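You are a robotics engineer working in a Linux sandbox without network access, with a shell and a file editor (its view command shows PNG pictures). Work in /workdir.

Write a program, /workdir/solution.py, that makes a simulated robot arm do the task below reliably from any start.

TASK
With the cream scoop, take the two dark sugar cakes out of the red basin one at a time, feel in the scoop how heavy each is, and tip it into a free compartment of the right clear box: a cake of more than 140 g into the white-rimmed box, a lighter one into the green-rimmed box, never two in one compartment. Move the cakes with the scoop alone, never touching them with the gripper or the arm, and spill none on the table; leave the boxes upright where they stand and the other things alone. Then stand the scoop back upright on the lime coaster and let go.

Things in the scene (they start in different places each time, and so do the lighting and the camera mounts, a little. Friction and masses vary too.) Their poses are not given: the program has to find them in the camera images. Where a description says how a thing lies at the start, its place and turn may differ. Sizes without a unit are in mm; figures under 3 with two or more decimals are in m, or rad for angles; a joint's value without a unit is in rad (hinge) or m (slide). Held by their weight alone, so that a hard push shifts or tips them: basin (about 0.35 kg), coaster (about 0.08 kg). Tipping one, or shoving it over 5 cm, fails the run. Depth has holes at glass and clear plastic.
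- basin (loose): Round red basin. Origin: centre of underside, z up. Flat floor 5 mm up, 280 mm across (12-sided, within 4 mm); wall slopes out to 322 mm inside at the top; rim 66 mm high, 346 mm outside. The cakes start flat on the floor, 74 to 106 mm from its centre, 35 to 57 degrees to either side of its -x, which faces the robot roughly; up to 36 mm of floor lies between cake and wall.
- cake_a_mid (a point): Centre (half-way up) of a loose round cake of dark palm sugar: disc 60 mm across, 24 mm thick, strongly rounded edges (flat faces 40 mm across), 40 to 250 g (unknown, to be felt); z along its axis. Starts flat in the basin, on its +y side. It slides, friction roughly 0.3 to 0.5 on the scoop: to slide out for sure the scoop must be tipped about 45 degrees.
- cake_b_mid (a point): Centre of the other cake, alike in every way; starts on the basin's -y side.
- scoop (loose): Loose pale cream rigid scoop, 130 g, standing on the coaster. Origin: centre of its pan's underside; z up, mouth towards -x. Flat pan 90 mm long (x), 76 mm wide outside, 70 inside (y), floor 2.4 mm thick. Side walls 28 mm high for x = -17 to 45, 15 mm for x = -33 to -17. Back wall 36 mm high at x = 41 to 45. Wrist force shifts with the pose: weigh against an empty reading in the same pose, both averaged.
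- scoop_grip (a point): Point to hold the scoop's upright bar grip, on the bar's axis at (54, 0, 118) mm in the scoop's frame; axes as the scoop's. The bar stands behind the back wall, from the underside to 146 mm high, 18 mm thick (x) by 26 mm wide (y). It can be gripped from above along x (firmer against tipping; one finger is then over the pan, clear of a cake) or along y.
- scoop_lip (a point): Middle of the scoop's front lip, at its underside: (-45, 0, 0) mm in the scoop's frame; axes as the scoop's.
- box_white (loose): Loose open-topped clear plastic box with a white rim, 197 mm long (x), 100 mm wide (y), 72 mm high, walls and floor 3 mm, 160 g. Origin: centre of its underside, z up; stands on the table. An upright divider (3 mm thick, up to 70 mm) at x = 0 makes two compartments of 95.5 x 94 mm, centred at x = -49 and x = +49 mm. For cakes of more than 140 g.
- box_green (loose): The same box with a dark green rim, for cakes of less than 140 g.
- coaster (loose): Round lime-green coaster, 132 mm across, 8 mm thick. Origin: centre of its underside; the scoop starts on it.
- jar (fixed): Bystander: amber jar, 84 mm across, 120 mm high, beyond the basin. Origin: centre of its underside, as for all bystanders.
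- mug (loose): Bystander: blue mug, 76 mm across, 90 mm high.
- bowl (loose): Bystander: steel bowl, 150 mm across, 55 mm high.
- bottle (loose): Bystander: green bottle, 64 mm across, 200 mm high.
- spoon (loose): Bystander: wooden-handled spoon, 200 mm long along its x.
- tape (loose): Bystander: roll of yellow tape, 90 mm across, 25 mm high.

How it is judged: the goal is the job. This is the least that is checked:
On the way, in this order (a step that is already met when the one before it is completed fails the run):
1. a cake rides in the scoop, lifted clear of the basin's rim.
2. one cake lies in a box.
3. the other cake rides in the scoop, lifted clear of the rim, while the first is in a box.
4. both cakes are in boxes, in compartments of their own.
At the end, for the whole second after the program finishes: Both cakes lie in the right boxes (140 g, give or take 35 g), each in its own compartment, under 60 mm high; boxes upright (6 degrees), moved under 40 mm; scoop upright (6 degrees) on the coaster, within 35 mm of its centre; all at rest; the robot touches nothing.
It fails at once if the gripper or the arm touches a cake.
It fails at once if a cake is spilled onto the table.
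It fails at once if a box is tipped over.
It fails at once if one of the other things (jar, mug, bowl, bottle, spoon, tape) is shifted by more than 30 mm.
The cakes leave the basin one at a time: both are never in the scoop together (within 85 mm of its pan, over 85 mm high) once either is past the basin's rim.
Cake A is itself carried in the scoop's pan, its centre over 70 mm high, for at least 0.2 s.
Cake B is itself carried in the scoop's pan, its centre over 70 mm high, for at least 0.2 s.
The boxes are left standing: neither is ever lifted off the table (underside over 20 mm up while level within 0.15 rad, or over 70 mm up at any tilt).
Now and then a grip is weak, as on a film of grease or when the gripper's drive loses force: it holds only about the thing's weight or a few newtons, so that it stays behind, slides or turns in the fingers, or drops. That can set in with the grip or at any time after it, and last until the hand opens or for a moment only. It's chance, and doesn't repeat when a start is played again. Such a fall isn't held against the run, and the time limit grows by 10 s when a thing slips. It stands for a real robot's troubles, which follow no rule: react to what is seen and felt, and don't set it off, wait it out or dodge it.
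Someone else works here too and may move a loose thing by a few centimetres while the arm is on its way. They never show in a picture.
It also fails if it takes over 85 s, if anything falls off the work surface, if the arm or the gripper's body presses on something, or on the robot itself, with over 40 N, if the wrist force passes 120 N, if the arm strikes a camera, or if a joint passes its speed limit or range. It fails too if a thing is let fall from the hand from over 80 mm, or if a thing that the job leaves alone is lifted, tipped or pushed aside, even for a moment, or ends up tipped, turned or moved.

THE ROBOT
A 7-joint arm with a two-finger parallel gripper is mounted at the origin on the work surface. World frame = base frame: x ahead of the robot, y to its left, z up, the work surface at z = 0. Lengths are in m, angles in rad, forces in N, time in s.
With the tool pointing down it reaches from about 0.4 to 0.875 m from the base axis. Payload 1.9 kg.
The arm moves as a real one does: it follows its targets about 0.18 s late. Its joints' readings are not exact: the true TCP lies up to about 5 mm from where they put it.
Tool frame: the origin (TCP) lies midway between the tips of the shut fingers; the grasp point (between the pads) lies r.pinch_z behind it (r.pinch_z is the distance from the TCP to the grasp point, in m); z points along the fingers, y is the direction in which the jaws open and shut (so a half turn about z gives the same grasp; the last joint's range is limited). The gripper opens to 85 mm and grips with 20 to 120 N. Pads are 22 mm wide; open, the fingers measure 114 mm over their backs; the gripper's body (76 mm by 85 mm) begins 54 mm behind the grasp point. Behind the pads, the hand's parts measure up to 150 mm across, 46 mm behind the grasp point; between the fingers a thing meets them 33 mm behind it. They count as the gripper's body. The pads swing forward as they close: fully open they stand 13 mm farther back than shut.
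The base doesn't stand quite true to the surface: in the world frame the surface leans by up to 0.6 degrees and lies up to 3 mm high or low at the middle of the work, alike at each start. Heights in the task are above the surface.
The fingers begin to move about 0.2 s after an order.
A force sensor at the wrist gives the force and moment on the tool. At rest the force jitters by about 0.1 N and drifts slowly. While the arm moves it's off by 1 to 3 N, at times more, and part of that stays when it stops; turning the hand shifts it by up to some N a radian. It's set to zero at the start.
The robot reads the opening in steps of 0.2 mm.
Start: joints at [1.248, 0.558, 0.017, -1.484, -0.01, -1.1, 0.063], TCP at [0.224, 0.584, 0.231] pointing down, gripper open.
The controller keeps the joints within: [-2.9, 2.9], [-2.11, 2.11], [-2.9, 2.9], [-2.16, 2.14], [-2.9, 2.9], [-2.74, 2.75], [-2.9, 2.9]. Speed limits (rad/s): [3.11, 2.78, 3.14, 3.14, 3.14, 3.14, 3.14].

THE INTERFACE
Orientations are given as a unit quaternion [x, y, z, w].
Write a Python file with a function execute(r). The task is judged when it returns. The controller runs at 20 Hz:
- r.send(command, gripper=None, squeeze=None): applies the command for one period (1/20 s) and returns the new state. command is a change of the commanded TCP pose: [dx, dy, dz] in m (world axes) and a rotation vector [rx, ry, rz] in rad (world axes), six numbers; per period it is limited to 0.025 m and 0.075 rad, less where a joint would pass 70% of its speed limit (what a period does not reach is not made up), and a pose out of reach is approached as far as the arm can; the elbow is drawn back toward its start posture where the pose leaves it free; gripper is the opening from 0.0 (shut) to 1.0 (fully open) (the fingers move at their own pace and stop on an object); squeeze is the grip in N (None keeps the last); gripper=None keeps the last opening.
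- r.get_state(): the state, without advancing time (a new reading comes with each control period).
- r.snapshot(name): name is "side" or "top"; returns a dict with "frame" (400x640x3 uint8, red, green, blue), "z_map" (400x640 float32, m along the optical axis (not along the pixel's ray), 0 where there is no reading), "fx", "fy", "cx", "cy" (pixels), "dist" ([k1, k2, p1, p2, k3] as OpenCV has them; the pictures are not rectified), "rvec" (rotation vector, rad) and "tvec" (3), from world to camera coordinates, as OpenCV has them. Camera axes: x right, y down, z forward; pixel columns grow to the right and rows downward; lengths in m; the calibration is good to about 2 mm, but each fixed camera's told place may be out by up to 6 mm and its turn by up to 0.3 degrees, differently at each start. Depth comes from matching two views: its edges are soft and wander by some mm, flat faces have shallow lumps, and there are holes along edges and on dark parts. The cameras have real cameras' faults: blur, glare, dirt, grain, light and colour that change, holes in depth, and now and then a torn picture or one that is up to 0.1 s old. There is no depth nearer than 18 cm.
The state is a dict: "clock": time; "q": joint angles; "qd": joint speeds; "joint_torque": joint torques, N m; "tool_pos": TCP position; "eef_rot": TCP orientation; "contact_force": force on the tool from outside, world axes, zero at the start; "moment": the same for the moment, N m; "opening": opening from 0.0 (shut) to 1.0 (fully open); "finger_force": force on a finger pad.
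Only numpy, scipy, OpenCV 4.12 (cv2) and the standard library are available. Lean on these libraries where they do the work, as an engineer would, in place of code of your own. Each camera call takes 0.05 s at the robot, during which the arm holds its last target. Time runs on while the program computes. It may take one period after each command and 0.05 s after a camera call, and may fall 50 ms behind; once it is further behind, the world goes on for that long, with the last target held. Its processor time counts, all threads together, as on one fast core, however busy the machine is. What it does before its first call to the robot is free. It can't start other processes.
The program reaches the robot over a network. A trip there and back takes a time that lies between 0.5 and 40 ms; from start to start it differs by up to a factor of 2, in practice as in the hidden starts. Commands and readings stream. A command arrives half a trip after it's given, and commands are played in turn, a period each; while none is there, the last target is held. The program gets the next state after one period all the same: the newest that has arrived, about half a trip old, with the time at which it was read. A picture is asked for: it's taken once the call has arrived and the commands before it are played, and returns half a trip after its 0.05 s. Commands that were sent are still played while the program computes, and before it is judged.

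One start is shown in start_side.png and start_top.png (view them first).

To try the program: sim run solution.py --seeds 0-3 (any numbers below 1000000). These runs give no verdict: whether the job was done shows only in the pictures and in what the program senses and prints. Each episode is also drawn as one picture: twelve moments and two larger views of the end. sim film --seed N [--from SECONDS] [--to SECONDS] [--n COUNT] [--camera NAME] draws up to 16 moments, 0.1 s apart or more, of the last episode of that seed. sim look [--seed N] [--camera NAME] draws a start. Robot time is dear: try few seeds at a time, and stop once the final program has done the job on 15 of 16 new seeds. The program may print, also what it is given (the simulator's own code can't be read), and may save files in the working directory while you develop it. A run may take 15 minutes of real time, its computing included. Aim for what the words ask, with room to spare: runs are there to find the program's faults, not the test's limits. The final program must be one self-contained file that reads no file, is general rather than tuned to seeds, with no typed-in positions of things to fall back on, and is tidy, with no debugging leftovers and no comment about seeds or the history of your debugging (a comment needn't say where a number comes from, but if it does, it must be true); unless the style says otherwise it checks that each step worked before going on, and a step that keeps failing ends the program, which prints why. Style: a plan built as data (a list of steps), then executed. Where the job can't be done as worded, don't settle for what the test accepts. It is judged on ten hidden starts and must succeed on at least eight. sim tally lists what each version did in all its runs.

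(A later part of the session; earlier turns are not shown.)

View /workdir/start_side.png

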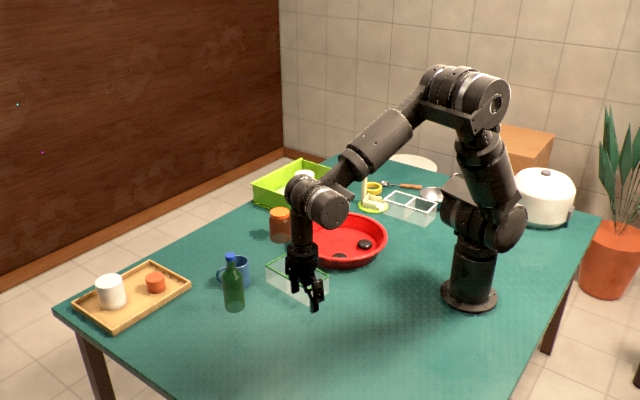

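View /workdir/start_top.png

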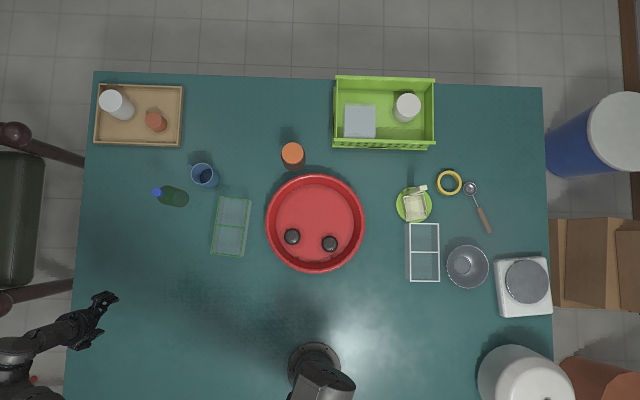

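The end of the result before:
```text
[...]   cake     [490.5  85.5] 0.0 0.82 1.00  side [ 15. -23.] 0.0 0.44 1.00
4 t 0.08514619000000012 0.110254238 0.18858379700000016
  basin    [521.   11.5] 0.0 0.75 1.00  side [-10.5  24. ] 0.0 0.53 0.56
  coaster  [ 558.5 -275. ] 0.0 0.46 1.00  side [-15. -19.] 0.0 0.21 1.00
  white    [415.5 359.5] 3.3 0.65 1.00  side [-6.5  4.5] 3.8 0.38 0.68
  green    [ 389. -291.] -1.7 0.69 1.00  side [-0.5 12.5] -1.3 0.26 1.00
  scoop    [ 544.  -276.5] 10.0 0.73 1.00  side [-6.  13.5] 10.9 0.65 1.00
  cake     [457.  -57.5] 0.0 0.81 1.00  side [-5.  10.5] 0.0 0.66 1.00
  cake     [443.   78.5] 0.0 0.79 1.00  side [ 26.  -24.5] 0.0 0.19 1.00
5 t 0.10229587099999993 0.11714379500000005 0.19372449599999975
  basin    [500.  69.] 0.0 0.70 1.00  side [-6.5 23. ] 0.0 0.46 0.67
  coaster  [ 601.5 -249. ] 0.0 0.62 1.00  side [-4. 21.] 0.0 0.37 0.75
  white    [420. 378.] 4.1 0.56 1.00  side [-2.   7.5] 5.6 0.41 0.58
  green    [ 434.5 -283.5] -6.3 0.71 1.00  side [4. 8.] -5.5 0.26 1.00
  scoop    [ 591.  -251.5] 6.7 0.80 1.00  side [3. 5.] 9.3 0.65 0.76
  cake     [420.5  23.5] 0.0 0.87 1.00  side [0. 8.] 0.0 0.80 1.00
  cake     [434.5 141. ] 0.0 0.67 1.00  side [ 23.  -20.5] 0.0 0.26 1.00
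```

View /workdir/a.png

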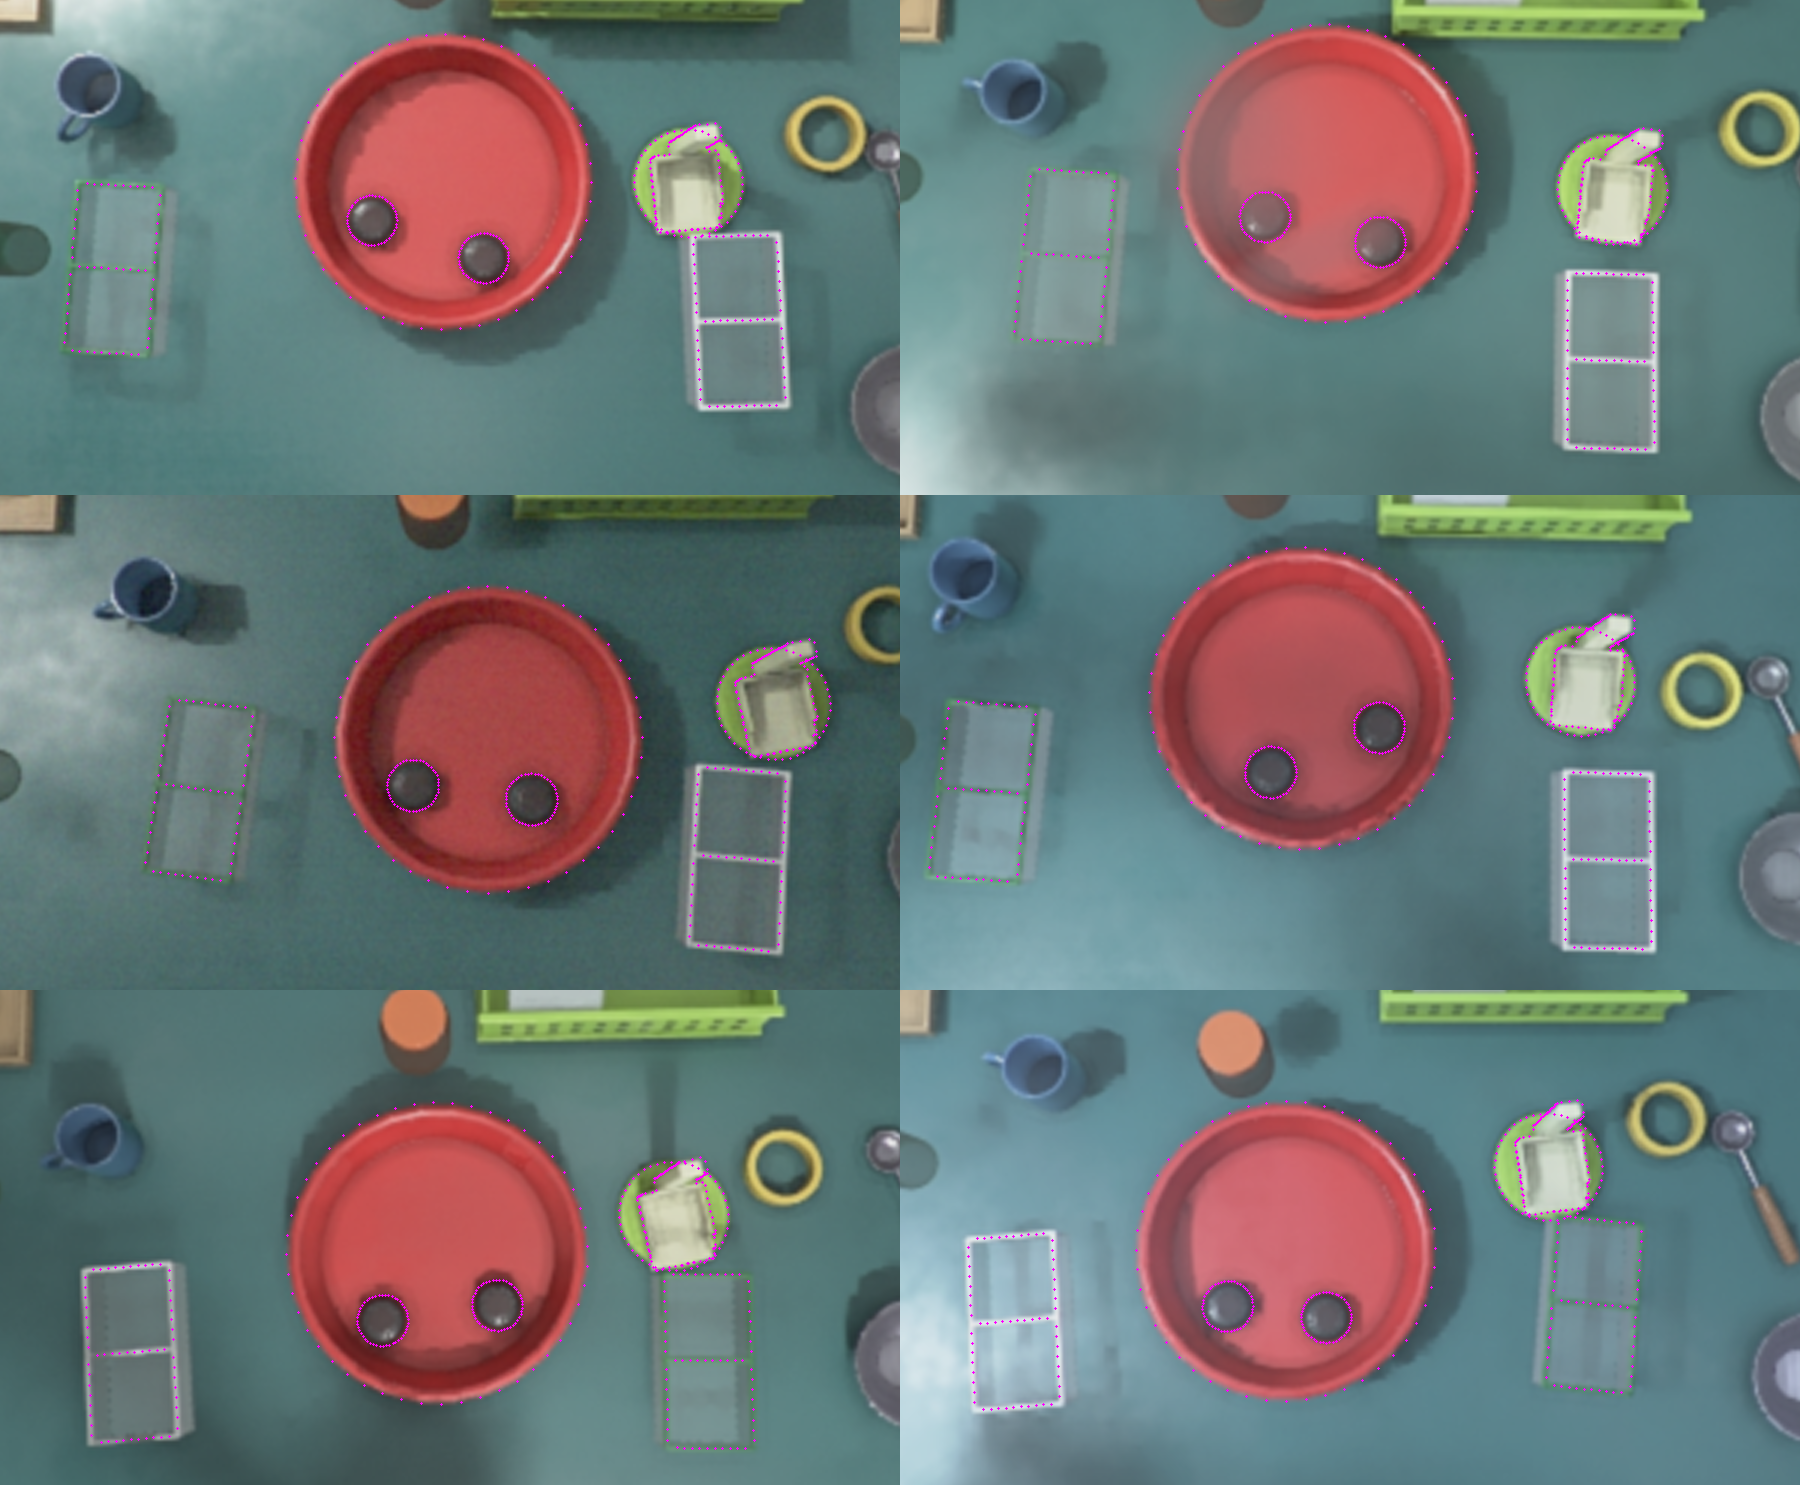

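```bash
cd /workdir; cat > exp_body.py <<'E'
import pickle
LOG=[];SH=[];MARK=[]
class Arm:
    def __init__(s,r):
        s.r=r; s.st=r.get_state(); s.cmd=s.meas()
    def meas(s):
        T=np.eye(4); T[:3,:3]=Rot.from_quat(s.st['eef_rot']).as_matrix(); T[:3,3]=s.st['tool_pos']; return T
    def step(s,T=None,**k):
        T=s.cmd if T is None else T
        s.st=s.r.send(np.r_[T[:3,3]-s.cmd[:3,3],Rot.from_matrix(T[:3,:3]@s.cmd[:3,:3].T).as_rotvec()],**k); s.cmd=T
        LOG.append(dict(s.st,cmd=T.copy()))
    def wait(s,t,**k):
        for _ in range(round(t*20)): s.step(**k)
    def move(s,T,v=.35,w=1.0,off=np.eye(4),stop=None):
        A=s.cmd@off; rv=Rot.from_matrix(T[:3,:3]@A[:3,:3].T).as_rotvec(); d=T[:3,3]-A[:3,3]
        dur=max(np.linalg.norm(d)/v,np.linalg.norm(rv)/w); ramp=min(.35,max(dur,.1))
        n=int(np.ceil((dur+ramp)*20)); t=(np.arange(n)+.5)/n*(dur+ramp); u=np.cumsum(np.minimum(1,np.minimum(t,dur+ramp-t)/ramp)); u/=u[-1]
        for a in u:
            B=np.eye(4); B[:3,:3]=Rot.from_rotvec(rv*a).as_matrix()@A[:3,:3]; B[:3,3]=A[:3,3]+a*d
            s.step(B@np.linalg.inv(off))
            if stop and stop(): return True
    def mark(s,n,snap=False):
        MARK.append((n,s.st['clock']))
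        if snap: SH.append((n,s.st,s.r.snapshot('top'),s.r.snapshot('side')))
    def F(s,t=.6):
        s.wait(t); return np.mean([np.r_[l['contact_force'],l['moment']] for l in LOG[-round(t*20):]],0)
def execute(r):
    try: run(r)
    finally: pickle.dump((LOG,SH,MARK),open('data/exp.pkl','wb'))
def run(r):
    np.set_printoptions(precision=3,suppress=True)
    sh=[r.snapshot('top') for _ in range(3)]; tb=fit_table(View(sh[:1],np.eye(4))); top=View(sh,tb)
    b=find_basin(top).T; c=find_coaster(top).T; bx=find_boxes(top); ck=find_cakes(top,b); S=find_standing_scoop([top],c[:3,3]+(0,0,.008),.03).T
    a=Arm(r); G=np.eye(4); G[:3,:3]=[[0,1,0],[1,0,0],[0,0,-1]]; G[:3,3]=(.054,0,.120-r.pinch_z); off=np.linalg.inv(G)
    up=lambda h:pose((0,0,h))
    mv=lambda T,**k:a.move(tb@T,off=off,**k)
    lipoff=off@pose(LIP); mvl=lambda T,**k:a.move(tb@T,off=lipoff,**k)
    a.move(up(.08)@a.cmd); mv(pose(b[:3,3]+(-.05,.1,.2))); mv(up(.08)@S); a.wait(.3); a.mark('hover',True); print(a.meas()-a.cmd,a.st['q'])
    mv(S,v=.15); a.wait(.3); print('F open',a.F()); a.wait(1.2,gripper=0,squeeze=100); print(a.st); a.mark('grip',True)
    mv(up(.12)@S,v=.2); a.wait(.3); a.mark('lift',True); print('F',a.F())
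    k=ck[0].T; d=k[:3,3]-b[:3,3]; yaw=np.arctan2(-d[1],-d[0]); u=-heading(yaw); rad=np.hypot(*d[:2])
    lip=lambda s,z,p:pose(b[:3,3]+u*s+(0,0,z),yaw,np.radians(p))
    Wp=lip(.06,.13,10)
    for dv in ((0,0,-.03),(0,0,-.03),(0,0,.03),(0,0,-.03),(.05,0,0),(0,.05,0),(0,0,-.03)):
        mvl(pose(dv)@Wp); mvl(Wp,v=.1); a.wait(.4); print(dv,a.F(.5),a.F(.5))
    a.mark('weigh',True)
    s0=rad-.045
    mvl(lip(s0,.025,-8),v=.2); a.wait(.4); f0=a.F(.3); a.mark('desc')
    mvl(lip(s0,-.008,-8),v=.012,stop=lambda:a.st['contact_force'][2]-f0[2]>4); print('touch',a.F(.5)-f0,a.F(.3)-f0)
    L=np.linalg.inv(tb)@a.meas()@lipoff; Lc=np.linalg.inv(tb)@a.cmd@lipoff; print(L[:3,3],Lc[:3,3]); a.mark('touch',True)
    z=Lc[2,3]
    for i in range(20):
        if a.F(.25)[2]-f0[2]<2.5: break
        z+=.0004; a.step(tb@lip(s0,z,-8)@np.linalg.inv(lipoff)); a.wait(.15); print(z,a.st['contact_force']-f0[:3],(np.linalg.inv(tb)@a.meas()@lipoff)[2,3])
    a.mark('push'); mvl(lip(.134,z,-8),v=.05,stop=lambda:np.linalg.norm(a.st['contact_force']-f0[:3])>20); a.wait(.3); a.mark('pushed',True)
    mvl(lip(.134,.025,10),v=.05,w=.5); a.mark('tilted',True)
    mvl(lip(.11,.1,10),v=.15); mvl(up(-.03)@Wp); mvl(Wp,v=.1); a.wait(.4); print('loaded',a.F(.5),a.F(.5)); a.mark('loaded',True)
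    for dv in ((0,0,-.03),(0,0,.03),(0,0,-.03)):
        mvl(pose(dv)@Wp); mvl(Wp,v=.1); a.wait(.4); print(dv,a.F(.5),a.F(.5))
    B=bx['white'].T; B=pose(B[:3,3],wrap(2*yaw_of(B))/2)
    mvl(B@pose((.06,0,.11),0,.17)); a.wait(.3); a.mark('box',True)
    mvl(B@pose((.06,0,.09),0,-.8),w=.6); a.wait(.6); a.mark('tipped',True); print(a.meas()-a.cmd,a.st['q'])
    mvl(B@pose((.06,0,.11),0,0)); a.wait(.3); a.mark('end',True)
E
cat percept.py exp_body.py > exp.py; sim run exp.py --seeds 0; ls pics
```

```text
seed 0: ran (61.93 s, 0.28 s of it while the program computed)
  peaks (forces smoothed over 0.04 s; joint_speed as a share of its limit): {'wrist_N': 21.7, 'joint_speed': 0.65}
  printed:
    [[-0.001  0.     0.001  0.   ]
     [ 0.     0.001  0.001  0.001]
     [ 0.001  0.     0.     0.   ]
     [ 0.     0.     0.     0.   ]] [-0.41   0.735 -0.009 -1.256  0.011 -1.142 -1.882]
    F open [-0.498  0.159  0.182 -0.005  0.016 -0.002]
    {'clock': 8.1833, 'q': array([-0.437,  0.805,  0.039, -1.338, -0.03 , -0.99 , -1.854]), 'qd': array([-0.005, -0.001,  0.009, -0.003, -0.009,  0.001,  0.007]), 'joint_torque': array([-14.081, -82.439,   7.474,  -1.605,  -4.775,   1.904,   0.559]), 'tool_pos': array([ 0.633, -0.315,  0.116]), 'eef_rot': array([0.745, 0.667, 0.003, 0.003]), 'contact_force': array([0.26 , 0.045, 4.482]), 'moment': array([-0.026, -0.206, -0.008]), 'finger_force': 98.03346276283264, 'opening': 0.19800936768149885}
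    F [-0.437  0.002 -1.277 -0.016 -0.012 -0.001]
    (0, 0, -0.03) [-1.514 -0.442 -1.085  0.103 -0.105 -0.003] [-1.561 -0.488 -1.107  0.102 -0.103 -0.002]
    (0, 0, -0.03) [-1.633 -0.507 -1.208  0.102 -0.104 -0.003] [-1.546 -0.568 -1.145  0.1   -0.101 -0.005]
    (0, 0, 0.03) [-1.505 -0.589 -1.059  0.099 -0.107 -0.006] [-1.635 -0.612 -1.278  0.097 -0.105 -0.005]
    (0, 0, -0.03) [-1.602 -0.39  -1.219  0.103 -0.105 -0.003] [-1.525 -0.408 -1.133  0.101 -0.106 -0.004]
    (0.05, 0, 0) [-1.419 -0.336 -1.11   0.11  -0.107 -0.007] [-1.421 -0.296 -1.131  0.106 -0.108 -0.007]
    (0, 0.05, 0) [-1.459 -0.465 -1.075  0.102 -0.106 -0.005] [-1.469 -0.472 -1.09   0.099 -0.106 -0.002]
    (0, 0, -0.03) [-1.661 -0.541 -1.198  0.101 -0.1   -0.003] [-1.633 -0.576 -1.184  0.099 -0.1   -0.004]
    touch [-0.165  2.965 18.831  0.002  0.714 -0.074] [ 0.071  3.25  21.428  0.02   0.755 -0.081]
    [ 0.566 -0.003  0.004] [ 0.565 -0.004  0.003]
    0.0029000000000000024 [ 1.041  3.338 22.206] 0.003991415958069455
    0.0033000000000000026 [ 1.597  3.392 21.632] 0.00401956460370699
    0.0037000000000000028 [ 2.009  3.417 21.354] 0.004051412815907304
    0.004100000000000003 [ 2.407  3.486 21.109] 0.004078385583388092
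    0.004500000000000003 [ 1.914  3.427 19.609] 0.00411734874448734
    0.004900000000000003 [ 1.696  3.467 18.748] 0.004147121844176052
    0.0053000000000000035 [ 1.415  2.2   18.119] 0.004139815348761747
    0.005700000000000004 [ 1.792  2.133 18.364] 0.004138262489494074
    0.006100000000000004 [ 1.73   1.96  18.433] 0.004131997776122068
    0.006500000000000004 [ 2.584  2.143 18.781] 0.0041420858524209014
    0.006900000000000004 [ 1.76   2.346 15.414] 0.004223927791175558
    0.007300000000000004 [ 2.02   1.123 14.017] 0.004254279283466264
    0.007700000000000005 [ 2.095  1.116 13.905] 0.004257014320750124
    0.008100000000000005 [ 1.232  0.617 12.464] 0.0042730435290410235
    0.008500000000000004 [ 1.494  0.404 10.296] 0.004357302194877219
    0.008900000000000003 [1.238 0.259 9.496] 0.004385704603976734
    0.009300000000000003 [1.105 0.362 8.923] 0.004408301252308872
    0.009700000000000002 [1.096 0.437 8.425] 0.004446475823212517
    0.010100000000000001 [1.065 0.251 8.297] 0.0044534341814383566
    0.0105 [0.991 0.409 7.506] 0.0044892035006660475
    loaded [-1.582 -0.249 -1.048  0.103 -0.1   -0.008] [-1.662 -0.393 -1.036  0.103 -0.097 -0.004]
    (0, 0, -0.03) [-1.543 -0.453 -1.035  0.097 -0.108 -0.004] [-1.485 -0.416 -1.084  0.104 -0.101 -0.007]
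    (0, 0, 0.03) [-1.444 -0.34  -1.018  0.103 -0.103 -0.007] [-1.469 -0.454 -1.081  0.102 -0.1   -0.002]
    (0, 0, -0.03) [-1.645 -0.495 -1.121  0.101 -0.099 -0.005] [-1.616 -0.416 -0.925  0.101 -0.102 -0.008]
    [[ 0.005  0.069 -0.074  0.04 ]
     [-0.    -0.02   0.015 -0.014]
     [ 0.023 -0.074 -0.07   0.02 ]
     [ 0.     0.     0.     0.   ]] [-1.471  0.193  0.842 -2.153  0.795 -0.401 -2.894]
seed 0 drawn, picture: /workdir/pics/film_7_0.png
1 run
film_7_0.png
```

View /workdir/pics/film_7_0.png

```bash
cd /workdir; cp data/exp.pkl data/exp0.pkl; python3 -c "import matplotlib" ; cat > t3.py <<'E'
import pickle,numpy as np,cv2
from scipy.spatial.transform import Rotation as Rot
np.set_printoptions(precision=2,suppress=True,linewidth=200)
L,SH,M=pickle.load(open('data/exp.pkl','rb')); print(M); M=dict(M)
def show(a,b,k=1):
  for l in L[::k]:
    if a<l['clock']<b: print('%.2f'%l['clock'],l['cmd'][:3,3]*1e3,(l['tool_pos']-l['cmd'][:3,3])*1e3,l['contact_force'],l['moment'],round(l['finger_force']),round(l['opening'],3))
show(6.9,8.3,2);print();show(M['desc'],M['touch'],2); print(); show(M['push'],M['tilted']+1,2)
ims=[np.hstack([cv2.resize(t['frame'][100:330,160:480,::-1],None,fx=1.5,fy=1.5),cv2.resize(s['frame'][100:330,200:480,::-1],None,fx=1.5,fy=1.5)]) for n,st,t,s in SH]
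ims+= [ims[0]*0]*(len(ims)%2)
cv2.imwrite('a.png',np.vstack([np.hstack(ims[i:i+2]) for i in range(0,len(ims),2)]))
E
python3 t3.py
```

View /workdir/a.png

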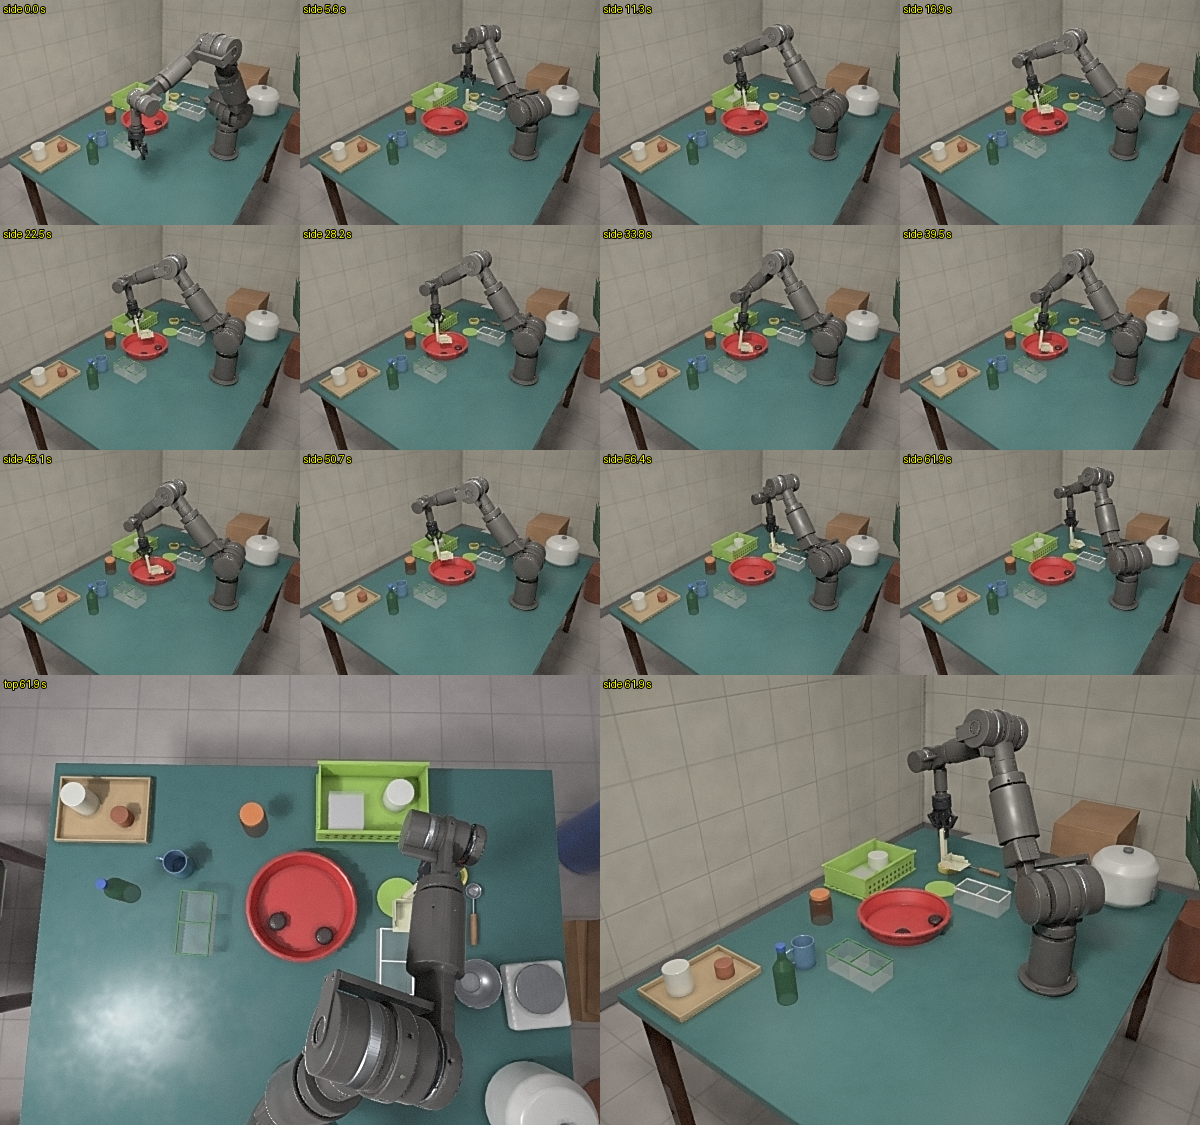

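```text
[('hover', 5.0583), ('grip', 8.1833), ('lift', 9.5583), ('weigh', 27.4833), ('desc', 29.2083), ('touch', 32.0583), ('push', 41.1833), ('pushed', 43.4333), ('tilted', 44.5583), ('loaded', 47.8833), ('box', 56.1583), ('tipped', 58.8833), ('end', 60.5083)]
6.93 [ 632.71 -315.33  115.89] [-0.16  0.34 -1.22] [-0.51  0.27  0.27] [-0.    0.02 -0.01] 0 0.999
7.03 [ 632.71 -315.33  115.89] [-0.21  0.36 -1.43] [-0.46  0.01  0.09] [-0.01  0.02  0.01] 0 0.999
7.13 [ 632.71 -315.33  115.89] [-0.27  0.39 -1.63] [-0.66  0.24  0.15] [-0.01  0.03 -0.  ] 0 0.999
7.23 [ 632.71 -315.33  115.89] [-0.31  0.41 -1.82] [-0.47  0.35  0.12] [-0.    0.01 -0.  ] 0 0.948
7.33 [ 632.71 -315.33  115.89] [-0.23  0.38 -1.4 ] [-0.45  0.05 -0.02] [-0.    0.01 -0.  ] 0 0.79
7.43 [ 632.71 -315.33  115.89] [-0.    0.26 -0.57] [-0.44  0.12  0.15] [-0.01  0.01  0.01] 0 0.619
7.53 [ 632.71 -315.33  115.89] [ 0.11  0.21 -0.11] [-0.29  0.15  0.05] [-0.01  0.02 -0.  ] 0 0.438
7.63 [ 632.71 -315.33  115.89] [0.24 0.18 0.03] [-0.62  0.2  -0.04] [ 0.01  0.03 -0.01] 0 0.251
7.73 [ 632.71 -315.33  115.89] [0.42 0.04 0.34] [ 0.04  0.28 -1.02] [-0.01 -0.06 -0.01] 98 0.198
7.83 [ 632.71 -315.33  115.89] [0.59 0.21 0.29] [-0.82  0.    1.61] [-0.07  0.1  -0.01] 98 0.198
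7.93 [ 632.71 -315.33  115.89] [ 0.51 -0.01  0.26] [0.62 0.43 5.83] [ 0.02 -0.34 -0.02] 98 0.198
8.03 [ 632.71 -315.33  115.89] [0.21 0.14 0.27] [ 0.32 -0.19  3.33] [-0.07 -0.28  0.01] 98 0.198
8.13 [ 632.71 -315.33  115.89] [0.12 0.16 0.27] [ 0.51 -0.05  3.66] [-0.05 -0.29 -0.  ] 98 0.198

29.31 [629.1   49.14 145.15] [0.54 2.52 0.65] [-1.59 -0.47 -1.06] [-0.1   0.13  0.  ] 97 0.198
29.41 [629.1   49.14 144.64] [0.52 1.84 1.21] [-1.62 -0.59 -0.92] [-0.08  0.14 -0.  ] 97 0.198
29.51 [629.11  49.14 143.78] [0.59 0.36 2.2 ] [-1.69 -0.27 -1.29] [-0.11  0.14  0.  ] 97 0.198
29.61 [629.12  49.14 142.62] [ 0.89 -0.36  3.46] [-1.66 -0.13 -1.49] [-0.09  0.16 -0.01] 97 0.198
29.71 [629.13  49.14 141.42] [ 1.39 -0.79  4.69] [-1.32 -0.31 -1.14] [-0.09  0.13 -0.01] 97 0.198
29.81 [629.14  49.14 140.22] [ 0.68 -1.27  4.09] [-1.71  0.09 -1.05] [-0.09  0.16  0.  ] 97 0.198
29.91 [629.15  49.14 139.02] [ 0.23 -1.65  2.99] [-1.4  -0.22 -1.51] [-0.09  0.14  0.  ] 97 0.198
30.01 [629.16  49.14 137.82] [ 0.23 -1.94  2.41] [-1.34 -0.45 -1.26] [-0.09  0.14 -0.01] 97 0.198
30.11 [629.17  49.14 136.62] [ 0.19 -1.4   2.22] [-1.66 -0.6  -1.03] [-0.09  0.14  0.  ] 97 0.198
30.21 [629.18  49.14 135.42] [ 0.16 -0.58  2.21] [-1.55 -0.55 -0.99] [-0.09  0.14 -0.  ] 97 0.198
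30.31 [629.19  49.13 134.22] [ 0.14 -0.09  2.2 ] [-1.34 -0.37 -1.08] [-0.08  0.13  0.  ] 97 0.198
30.41 [629.2   49.13 133.02] [0.13 0.13 2.19] [-1.21 -0.5  -1.2 ] [-0.1   0.14 -0.  ] 97 0.198
30.51 [629.21  49.13 131.82] [0.12 0.21 2.17] [-1.48 -0.43 -1.22] [-0.09  0.13  0.01] 97 0.198
30.61 [629.22  49.13 130.62] [0.11 0.23 2.16] [-1.46 -0.51 -1.11] [-0.09  0.14 -0.  ] 97 0.198
30.71 [629.23  49.13 129.42] [0.12 0.23 2.15] [-1.68 -0.34 -0.98] [-0.08  0.14 -0.  ] 97 0.198
30.81 [629.24  49.13 128.22] [0.12 0.22 2.16] [-1.62 -0.35 -0.9 ] [-0.08  0.14  0.  ] 97 0.198
30.91 [629.25  49.13 127.02] [0.12 0.22 2.16] [-1.6  -0.57 -0.94] [-0.09  0.13 -0.01] 97 0.198
31.01 [629.26  49.13 125.82] [0.12 0.21 2.16] [-1.5  -0.35 -1.1 ] [-0.09  0.14 -0.  ] 97 0.198
31.11 [629.27  49.13 124.62] [0.12 0.21 2.15] [-1.59 -0.51 -1.13] [-0.09  0.13  0.  ] 97 0.198
31.21 [629.28  49.12 123.42] [0.12 0.21 2.15] [-1.45 -0.39 -1.02] [-0.09  0.12 -0.  ] 97 0.198
31.31 [629.29  49.12 122.82] [0.51 0.32 1.98] [-0.87  1.9  10.68] [-0.02  0.42 -0.05] 99 0.198
31.41 [629.29  49.12 122.82] [0.81 0.53 1.72] [-1.54  2.46 17.71] [-0.09  0.81 -0.07] 100 0.198
31.51 [629.29  49.12 122.82] [0.87 0.57 1.68] [-1.87  2.57 18.74] [-0.12  0.96 -0.08] 100 0.198
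31.61 [629.29  49.12 122.82] [0.88 0.58 1.67] [-1.81  2.67 19.22] [-0.12  0.99 -0.08] 100 0.198
31.71 [629.29  49.12 122.82] [0.87 0.59 1.67] [-1.79  2.66 19.63] [-0.11  0.96 -0.09] 100 0.198
31.81 [629.29  49.12 122.82] [0.86 0.59 1.67] [-1.64  2.79 20.06] [-0.1   0.92 -0.08] 100 0.198
31.91 [629.29  49.12 122.82] [0.85 0.6  1.67] [-1.34  2.66 20.21] [-0.09  0.91 -0.08] 100 0.198
32.01 [629.29  49.12 122.82] [0.84 0.6  1.66] [-1.36  2.84 20.6 ] [-0.08  0.88 -0.08] 100 0.198

41.23 [629.08  49.02 130.82] [-2.8  -0.21 -6.58] [-0.47 -0.12  6.38] [-0.42  0.07  0.04] 98 0.198
41.33 [628.    48.15 130.81] [-1.74  0.66 -6.57] [-0.42  0.01  6.45] [-0.42  0.05  0.04] 98 0.198
41.43 [625.84  46.4  130.8 ] [ 0.48  2.48 -6.13] [-1.25 -0.75 -0.44] [-0.25  0.18 -0.01] 98 0.198
41.53 [622.59  43.77 130.77] [ 3.91  5.68 -4.09] [-1.42 -0.51 -1.16] [-0.1   0.12  0.  ] 97 0.198
41.63 [618.75  40.67 130.74] [ 7.1   8.23 -1.13] [-1.18 -0.38 -1.07] [-0.09  0.11 -0.  ] 97 0.198
41.73 [614.91  37.57 130.71] [ 6.04  8.98 -0.32] [-1.92 -0.34 -1.09] [-0.08  0.2   0.01] 97 0.198
41.83 [611.07  34.47 130.68] [6.48 8.1  0.09] [-1.08  0.15 -1.8 ] [ 0.2  -0.15 -0.01] 97 0.198
41.93 [607.23  31.37 130.65] [6.72 7.03 0.21] [-1.01 -0.47 -1.16] [-0.02  0.04  0.  ] 98 0.198
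42.03 [603.39  28.27 130.62] [6.78 6.23 0.18] [-1.21 -0.4  -1.53] [-0.01  0.05  0.  ] 98 0.198
42.13 [599.55  25.17 130.59] [6.91 5.87 0.16] [ 0.03  0.36 -1.95] [ 0.29 -0.38  0.01] 97 0.198
42.23 [595.72  22.07 130.56] [7.13 5.9  0.2 ] [-0.17  0.6  -1.65] [ 0.18 -0.23  0.  ] 97 0.198
42.33 [591.88  18.97 130.53] [6.97 5.75 0.14] [-0.33 -0.06 -1.94] [ 0.16 -0.22  0.01] 97 0.198
42.43 [588.04  15.87 130.5 ] [6.95 5.67 0.13] [-0.43  0.19 -1.93] [ 0.17 -0.23 -0.  ] 97 0.198
42.53 [584.2   12.77 130.47] [6.93 5.65 0.13] [-0.9   0.16 -2.08] [ 0.17 -0.23 -0.  ] 97 0.198
42.63 [580.36   9.67 130.44] [6.92 5.64 0.13] [-0.22  0.11 -1.84] [ 0.15 -0.23 -0.  ] 97 0.198
42.73 [576.52   6.57 130.41] [6.91 5.64 0.13] [-0.34  0.3  -1.83] [ 0.15 -0.23 -0.01] 97 0.198
42.83 [572.84   3.59 130.38] [6.74 5.51 0.13] [ 0.02  0.44 -2.11] [ 0.16 -0.23  0.01] 97 0.198
42.93 [570.13   1.41 130.36] [5.66 4.62 0.13] [-0.69  0.47 -2.15] [ 0.14 -0.22  0.  ] 97 0.198
43.03 [568.51   0.1  130.35] [3.96 3.2  0.18] [-0.56  0.5  -1.78] [ 0.14 -0.2   0.  ] 98 0.198
43.13 [567.97  -0.34 130.34] [2.12 1.7  0.21] [-0.71  0.28 -2.13] [ 0.15 -0.18 -0.01] 98 0.198
43.23 [567.97  -0.34 130.34] [0.79 0.64 0.17] [-0.63  0.38 -1.7 ] [ 0.16 -0.19 -0.01] 98 0.198
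43.33 [567.97  -0.34 130.34] [0.36 0.32 0.11] [-0.37  0.67 -1.4 ] [ 0.2  -0.21 -0.  ] 98 0.198
43.43 [567.97  -0.34 130.34] [0.26 0.13 0.08] [-0.44  0.77 -1.67] [ 0.21 -0.2   0.01] 98 0.198
43.66 [568.58   0.15 130.09] [-0.45 -0.82  0.37] [-0.61  0.72 -1.78] [ 0.23 -0.19  0.  ] 98 0.198
43.76 [570.38   1.6  129.29] [-2.36 -3.06  1.24] [-0.47  0.62 -1.96] [ 0.23 -0.22  0.  ] 98 0.198
43.86 [573.32   3.96 127.85] [-8.03 -5.03  2.48] [-2.28  0.27 -1.97] [ 0.16 -0.03  0.02] 98 0.198
43.96 [577.21   7.09 125.68] [-9.07 -6.95  4.58] [-1.57 -0.89 -0.59] [-0.11  0.11  0.  ] 98 0.198
44.06 [581.11  10.22 123.16] [-9.17 -6.69  4.89] [-1.71 -0.93 -1.07] [-0.05  0.09  0.01] 98 0.198
44.16 [584.83  13.2  120.4 ] [-9.45 -6.12  4.77] [-1.62  0.03 -0.63] [-0.01  0.05  0.  ] 98 0.198
44.26 [588.19  15.89 117.56] [-9.08 -5.44  4.76] [-1.21 -0.47 -1.41] [0.01 0.01 0.  ] 98 0.198
44.36 [590.54  17.77 115.35] [-7.77 -4.2   4.  ] [-2.15 -0.19 -1.35] [ 0.04 -0.03 -0.01] 98 0.198
44.46 [591.9   18.86 113.98] [-6.03 -2.59  2.28] [-1.61  0.5  -1.61] [ 0.06 -0.07 -0.01] 98 0.198
44.56 [592.35  19.21 113.51] [-4.35 -1.08  0.27] [-1.61 -0.29 -1.15] [ 0.1  -0.1  -0.01] 98 0.198
44.78 [592.81  19.6  115.44] [-1.4  -0.93 -1.98] [-1.69 -0.22 -1.27] [ 0.11 -0.1  -0.  ] 98 0.198
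44.88 [594.2   20.77 121.24] [-2.3  -2.5  -6.68] [-1.34 -0.41 -1.23] [ 0.11 -0.11 -0.01] 98 0.198
44.98 [596.52  22.72 130.9 ] [ -4.28  -4.89 -14.43] [-1.37 -0.39 -1.45] [ 0.1  -0.12 -0.01] 98 0.198
45.08 [599.69  25.39 144.13] [ -6.43  -7.78 -22.54] [-2.16 -1.33 -1.69] [ 0.07 -0.11 -0.  ] 98 0.198
45.18 [603.03  28.19 158.04] [ -6.71  -7.65 -25.42] [-1.56 -0.58 -1.36] [ 0.11 -0.11 -0.01] 98 0.198
45.28 [606.2   30.86 171.27] [ -5.81  -5.86 -24.25] [-1.91  0.23 -0.91] [ 0.12 -0.1  -0.  ] 98 0.198
45.38 [608.52  32.81 180.93] [ -4.53  -4.76 -19.72] [-1.29 -0.68 -1.17] [ 0.12 -0.11 -0.01] 98 0.198
45.48 [609.91  33.97 186.72] [ -2.93  -3.43 -13.56] [-2.   -0.87 -0.57] [ 0.11 -0.11 -0.  ] 98 0.198
Traceback (most recent call last):
  File "<string>", line 1, in <module>
    import matplotlib
ModuleNotFoundError: No module named 'matplotlib'
```

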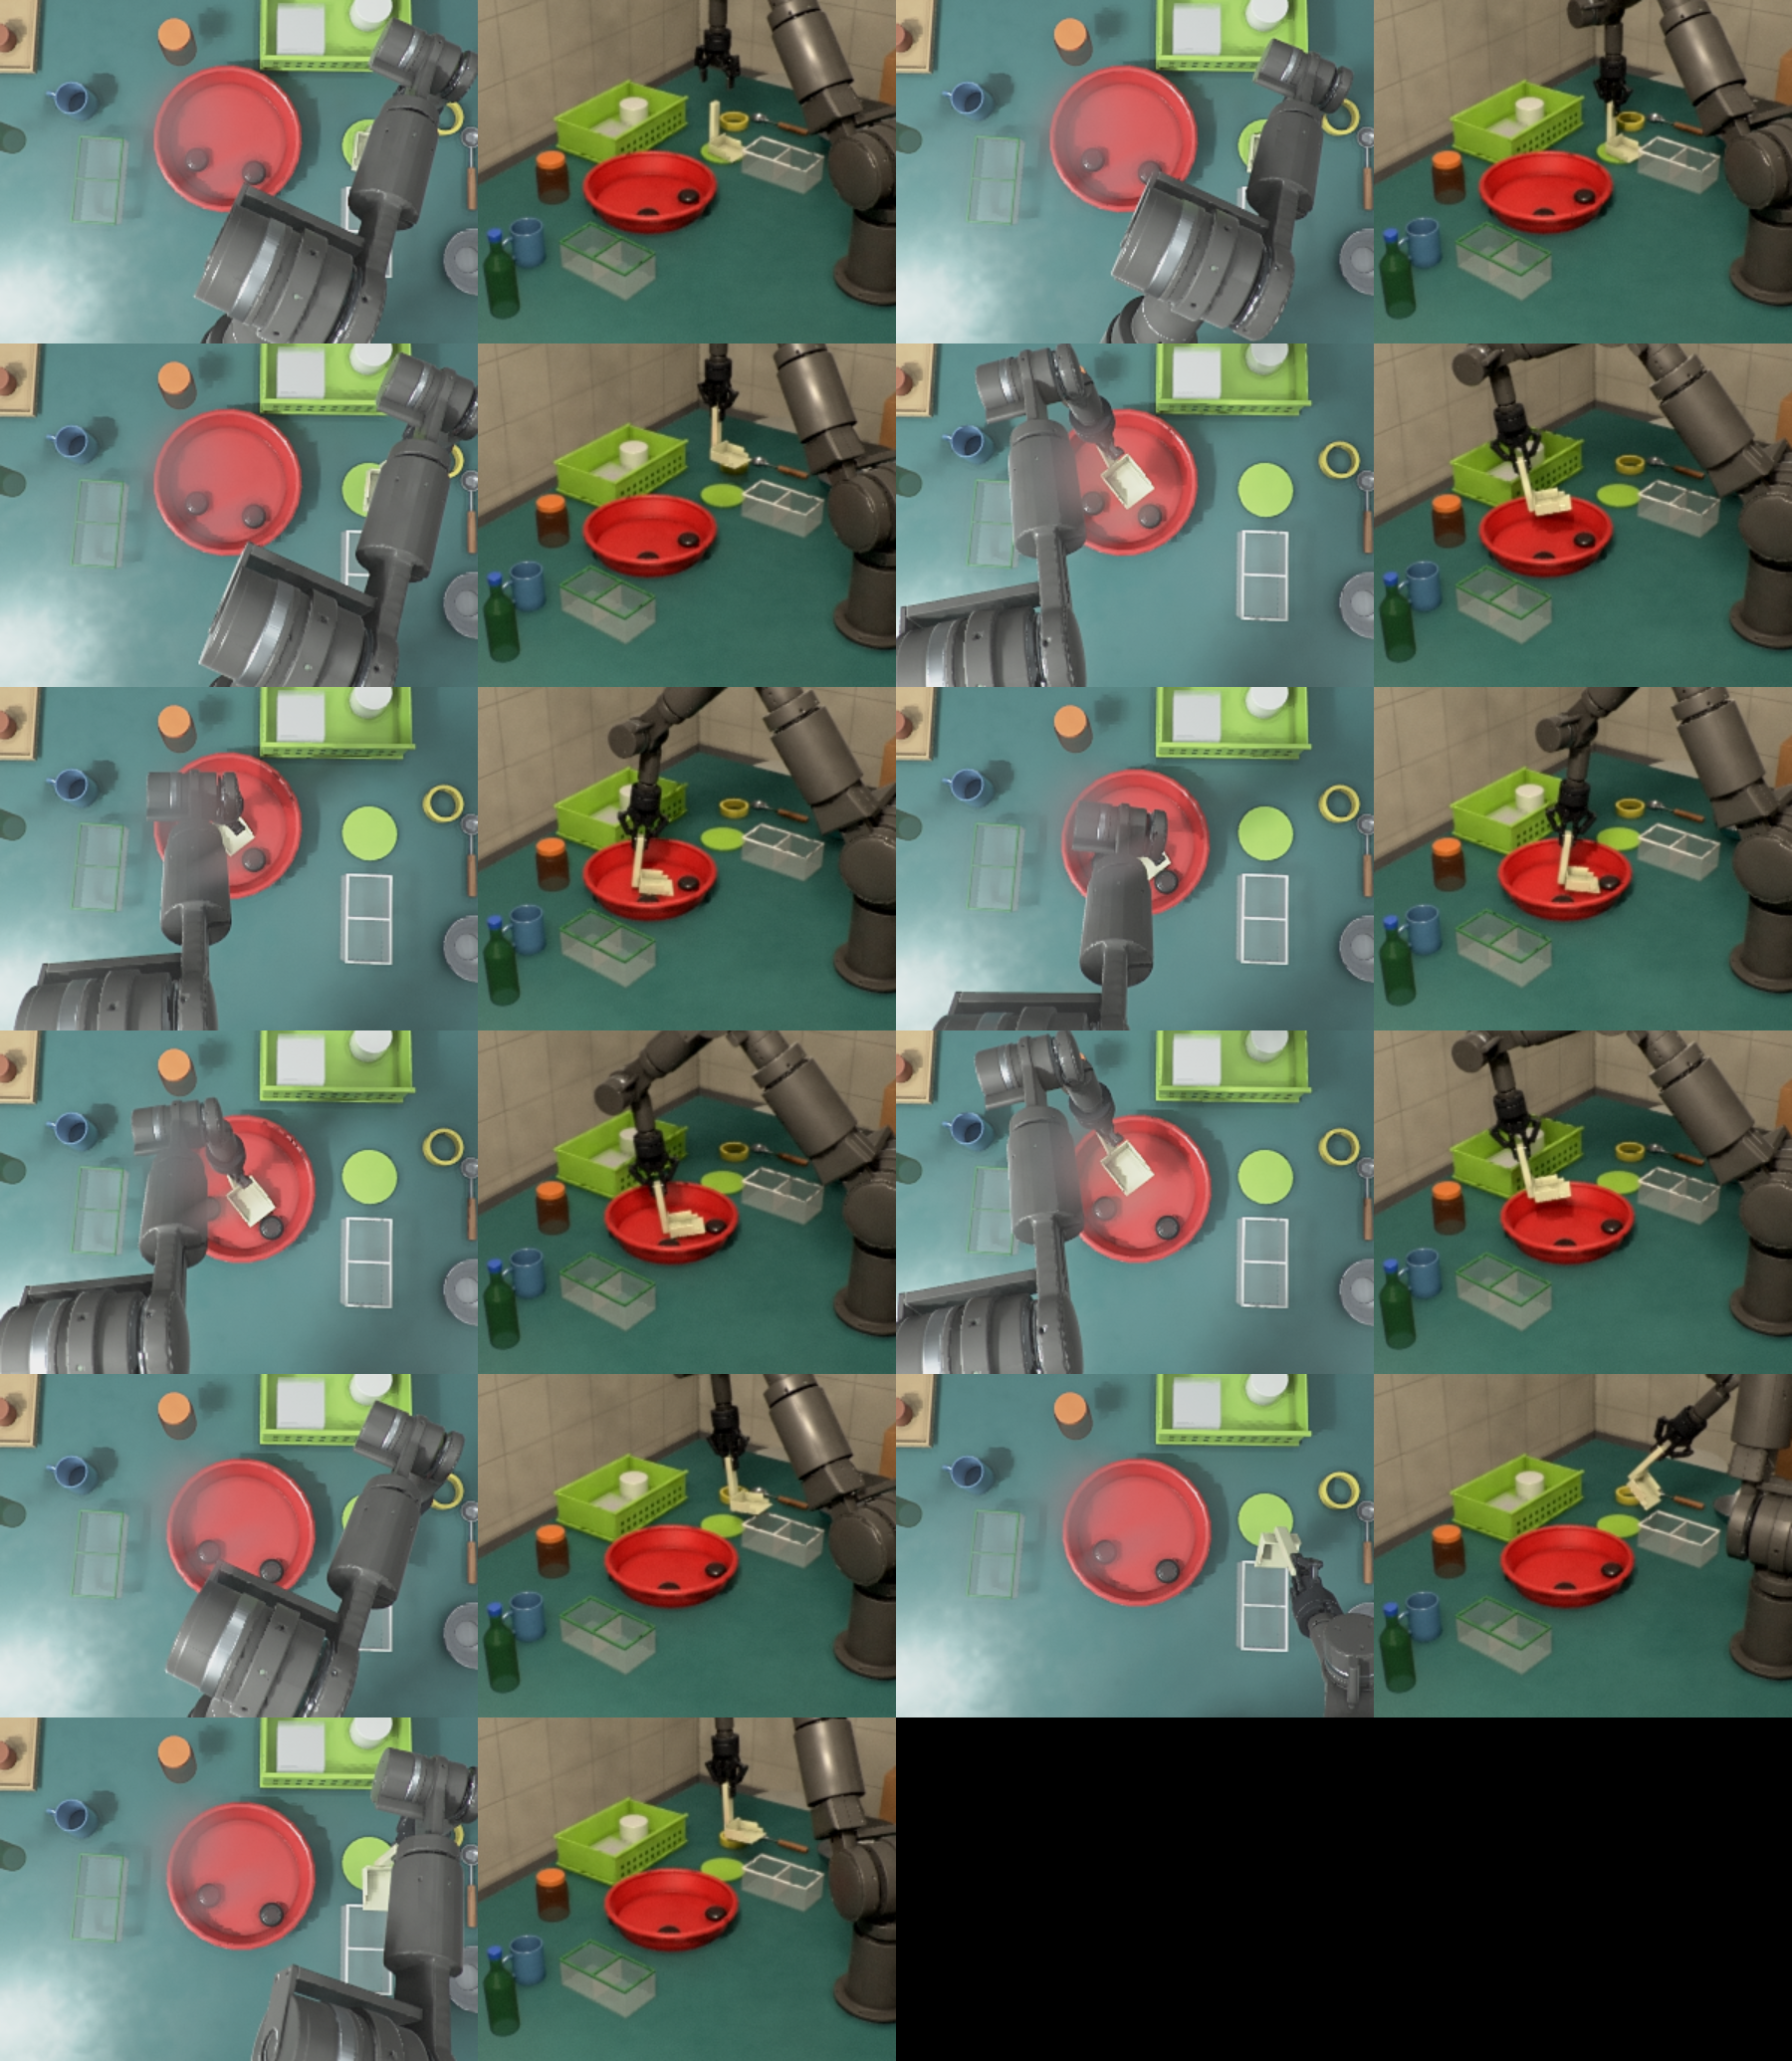

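```bash
cd /workdir; cat > kin.py <<'E'
import pickle,numpy as np
from scipy.spatial.transform import Rotation as Rot
from scipy.optimize import least_squares
np.set_printoptions(precision=4,suppress=True,linewidth=200)
L,_,_=pickle.load(open('data/exp0.pkl','rb')); L=L[::4]
Q=np.array([l['q'] for l in L]);P=np.array([l['tool_pos'] for l in L]);R=Rot.from_quat([l['eef_rot'] for l in L])
import itertools
best=[]
for sg in itertools.product((1,-1),repeat=7):
    r=Rot.identity(len(Q))
    for j in range(7): r=r*Rot.from_rotvec(np.outer(Q[:,j]*sg[j],[0,1,0] if j%2 else [0,0,1]))
    e=r.inv()*R; best.append(((e*e.mean().inv()).magnitude().mean(),sg,e.mean().as_matrix()))
best.sort(key=lambda b:b[0]); print(best[:3])
sg=best[0][1]; r=Rot.identity(len(Q)); A=[np.tile(np.eye(3),(len(Q),1,1))[:,:,2:]]
for j in range(7):
    r=r*Rot.from_rotvec(np.outer(Q[:,j]*sg[j],[0,1,0] if j%2 else [0,0,1])); M=r.as_matrix()
    A.append(M[:,:,2:] if j==5 else M[:,:,[0,1]] if j%2==0 else M[:,:,[0,2]])
A=np.concatenate(A,2).reshape(len(Q)*3,-1); x=np.linalg.lstsq(A,P.ravel(),rcond=1e-5)[0]; print(x,np.abs(A@x-P.ravel()).max())
for l in L[-45::2]: print(round(l['clock'],1),l['q'])
E
python3 kin.py
```

```text
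[(np.float64(4.995693128266668e-16), (1, 1, 1, -1, 1, -1, 1), array([[-1., -0., -0.],
       [ 0., -1.,  0.],
       [-0.,  0.,  1.]])), (np.float64(0.12049847594657732), (1, 1, -1, -1, 1, -1, 1), array([[-0.9959, -0.0754, -0.0502],
       [ 0.0768, -0.9967, -0.0262],
       [-0.0481, -0.0299,  0.9984]])), (np.float64(0.21689410949043594), (1, 1, 1, -1, -1, -1, 1), array([[-0.9968,  0.0375,  0.071 ],
       [-0.0366, -0.9992,  0.0127],
       [ 0.0714,  0.01  ,  0.9974]]))]
[ 0.3014  0.      0.09   -0.      0.5098 -0.     -0.0698  0.      0.3957 -0.     -0.054   0.3224 -0.      0.    ] 8.326672684688674e-16
51.3 [ 0.1742  0.7005  0.0368 -1.2773 -0.108  -1.3127 -2.0119]
51.7 [ 0.1742  0.7005  0.0346 -1.2785 -0.108  -1.3118 -2.0112]
52.1 [ 0.1742  0.7005  0.0346 -1.2788 -0.108  -1.3118 -2.0108]
52.5 [ 0.1742  0.7005  0.0346 -1.2791 -0.108  -1.3113 -2.0105]
52.9 [ 0.1761  0.7267  0.0322 -1.3092 -0.108  -1.26   -2.007 ]
53.3 [ 0.1761  0.7012  0.0322 -1.2839 -0.108  -1.3059 -2.0087]
53.7 [ 0.1761  0.7     0.0354 -1.2797 -0.108  -1.3115 -2.0099]
54.1 [ 0.1761  0.7     0.0365 -1.2793 -0.1098 -1.3117 -2.0099]
54.5 [ 0.1738  0.7     0.0366 -1.2793 -0.1098 -1.3117 -2.0099]
54.9 [ 0.1617  0.6975  0.0364 -1.2797 -0.1098 -1.3111 -2.0099]
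55.3 [ 0.0045  0.6793 -0.0377 -1.3403 -0.0557 -1.2667 -1.9961]
55.7 [-0.2269  0.6964 -0.0994 -1.3399 -0.006  -1.2547 -1.9882]
56.1 [-0.3319  0.7214 -0.1079 -1.307   0.0047 -1.2622 -1.9746]
56.6 [-0.3462  0.7063 -0.0868 -1.3325  0.0016 -1.2273 -1.9736]
57.0 [-0.3948  0.5518 -0.0836 -1.5416  0.0814 -0.987  -2.0687]
57.4 [-0.5055  0.3971 -0.0428 -1.7708  0.2536 -0.7238 -2.2772]
57.8 [-0.7502  0.275   0.0914 -1.9802  0.6183 -0.5307 -2.7192]
58.2 [-1.3583  0.1935  0.7148 -2.1426  0.7766 -0.4137 -2.8938]
58.6 [-1.4713  0.1928  0.8392 -2.152   0.7926 -0.4016 -2.8944]
59.2 [-1.4731  0.1928  0.8419 -2.1533  0.7958 -0.4003 -2.8944]
59.6 [-1.1994  0.2255  0.6791 -2.0265  0.3024 -0.5146 -2.3467]
60.0 [-0.8379  0.436   0.5094 -1.6581 -0.15   -0.9674 -1.8619]
60.4 [-0.6861  0.614   0.452  -1.3937 -0.2598 -1.2746 -1.7624]
```

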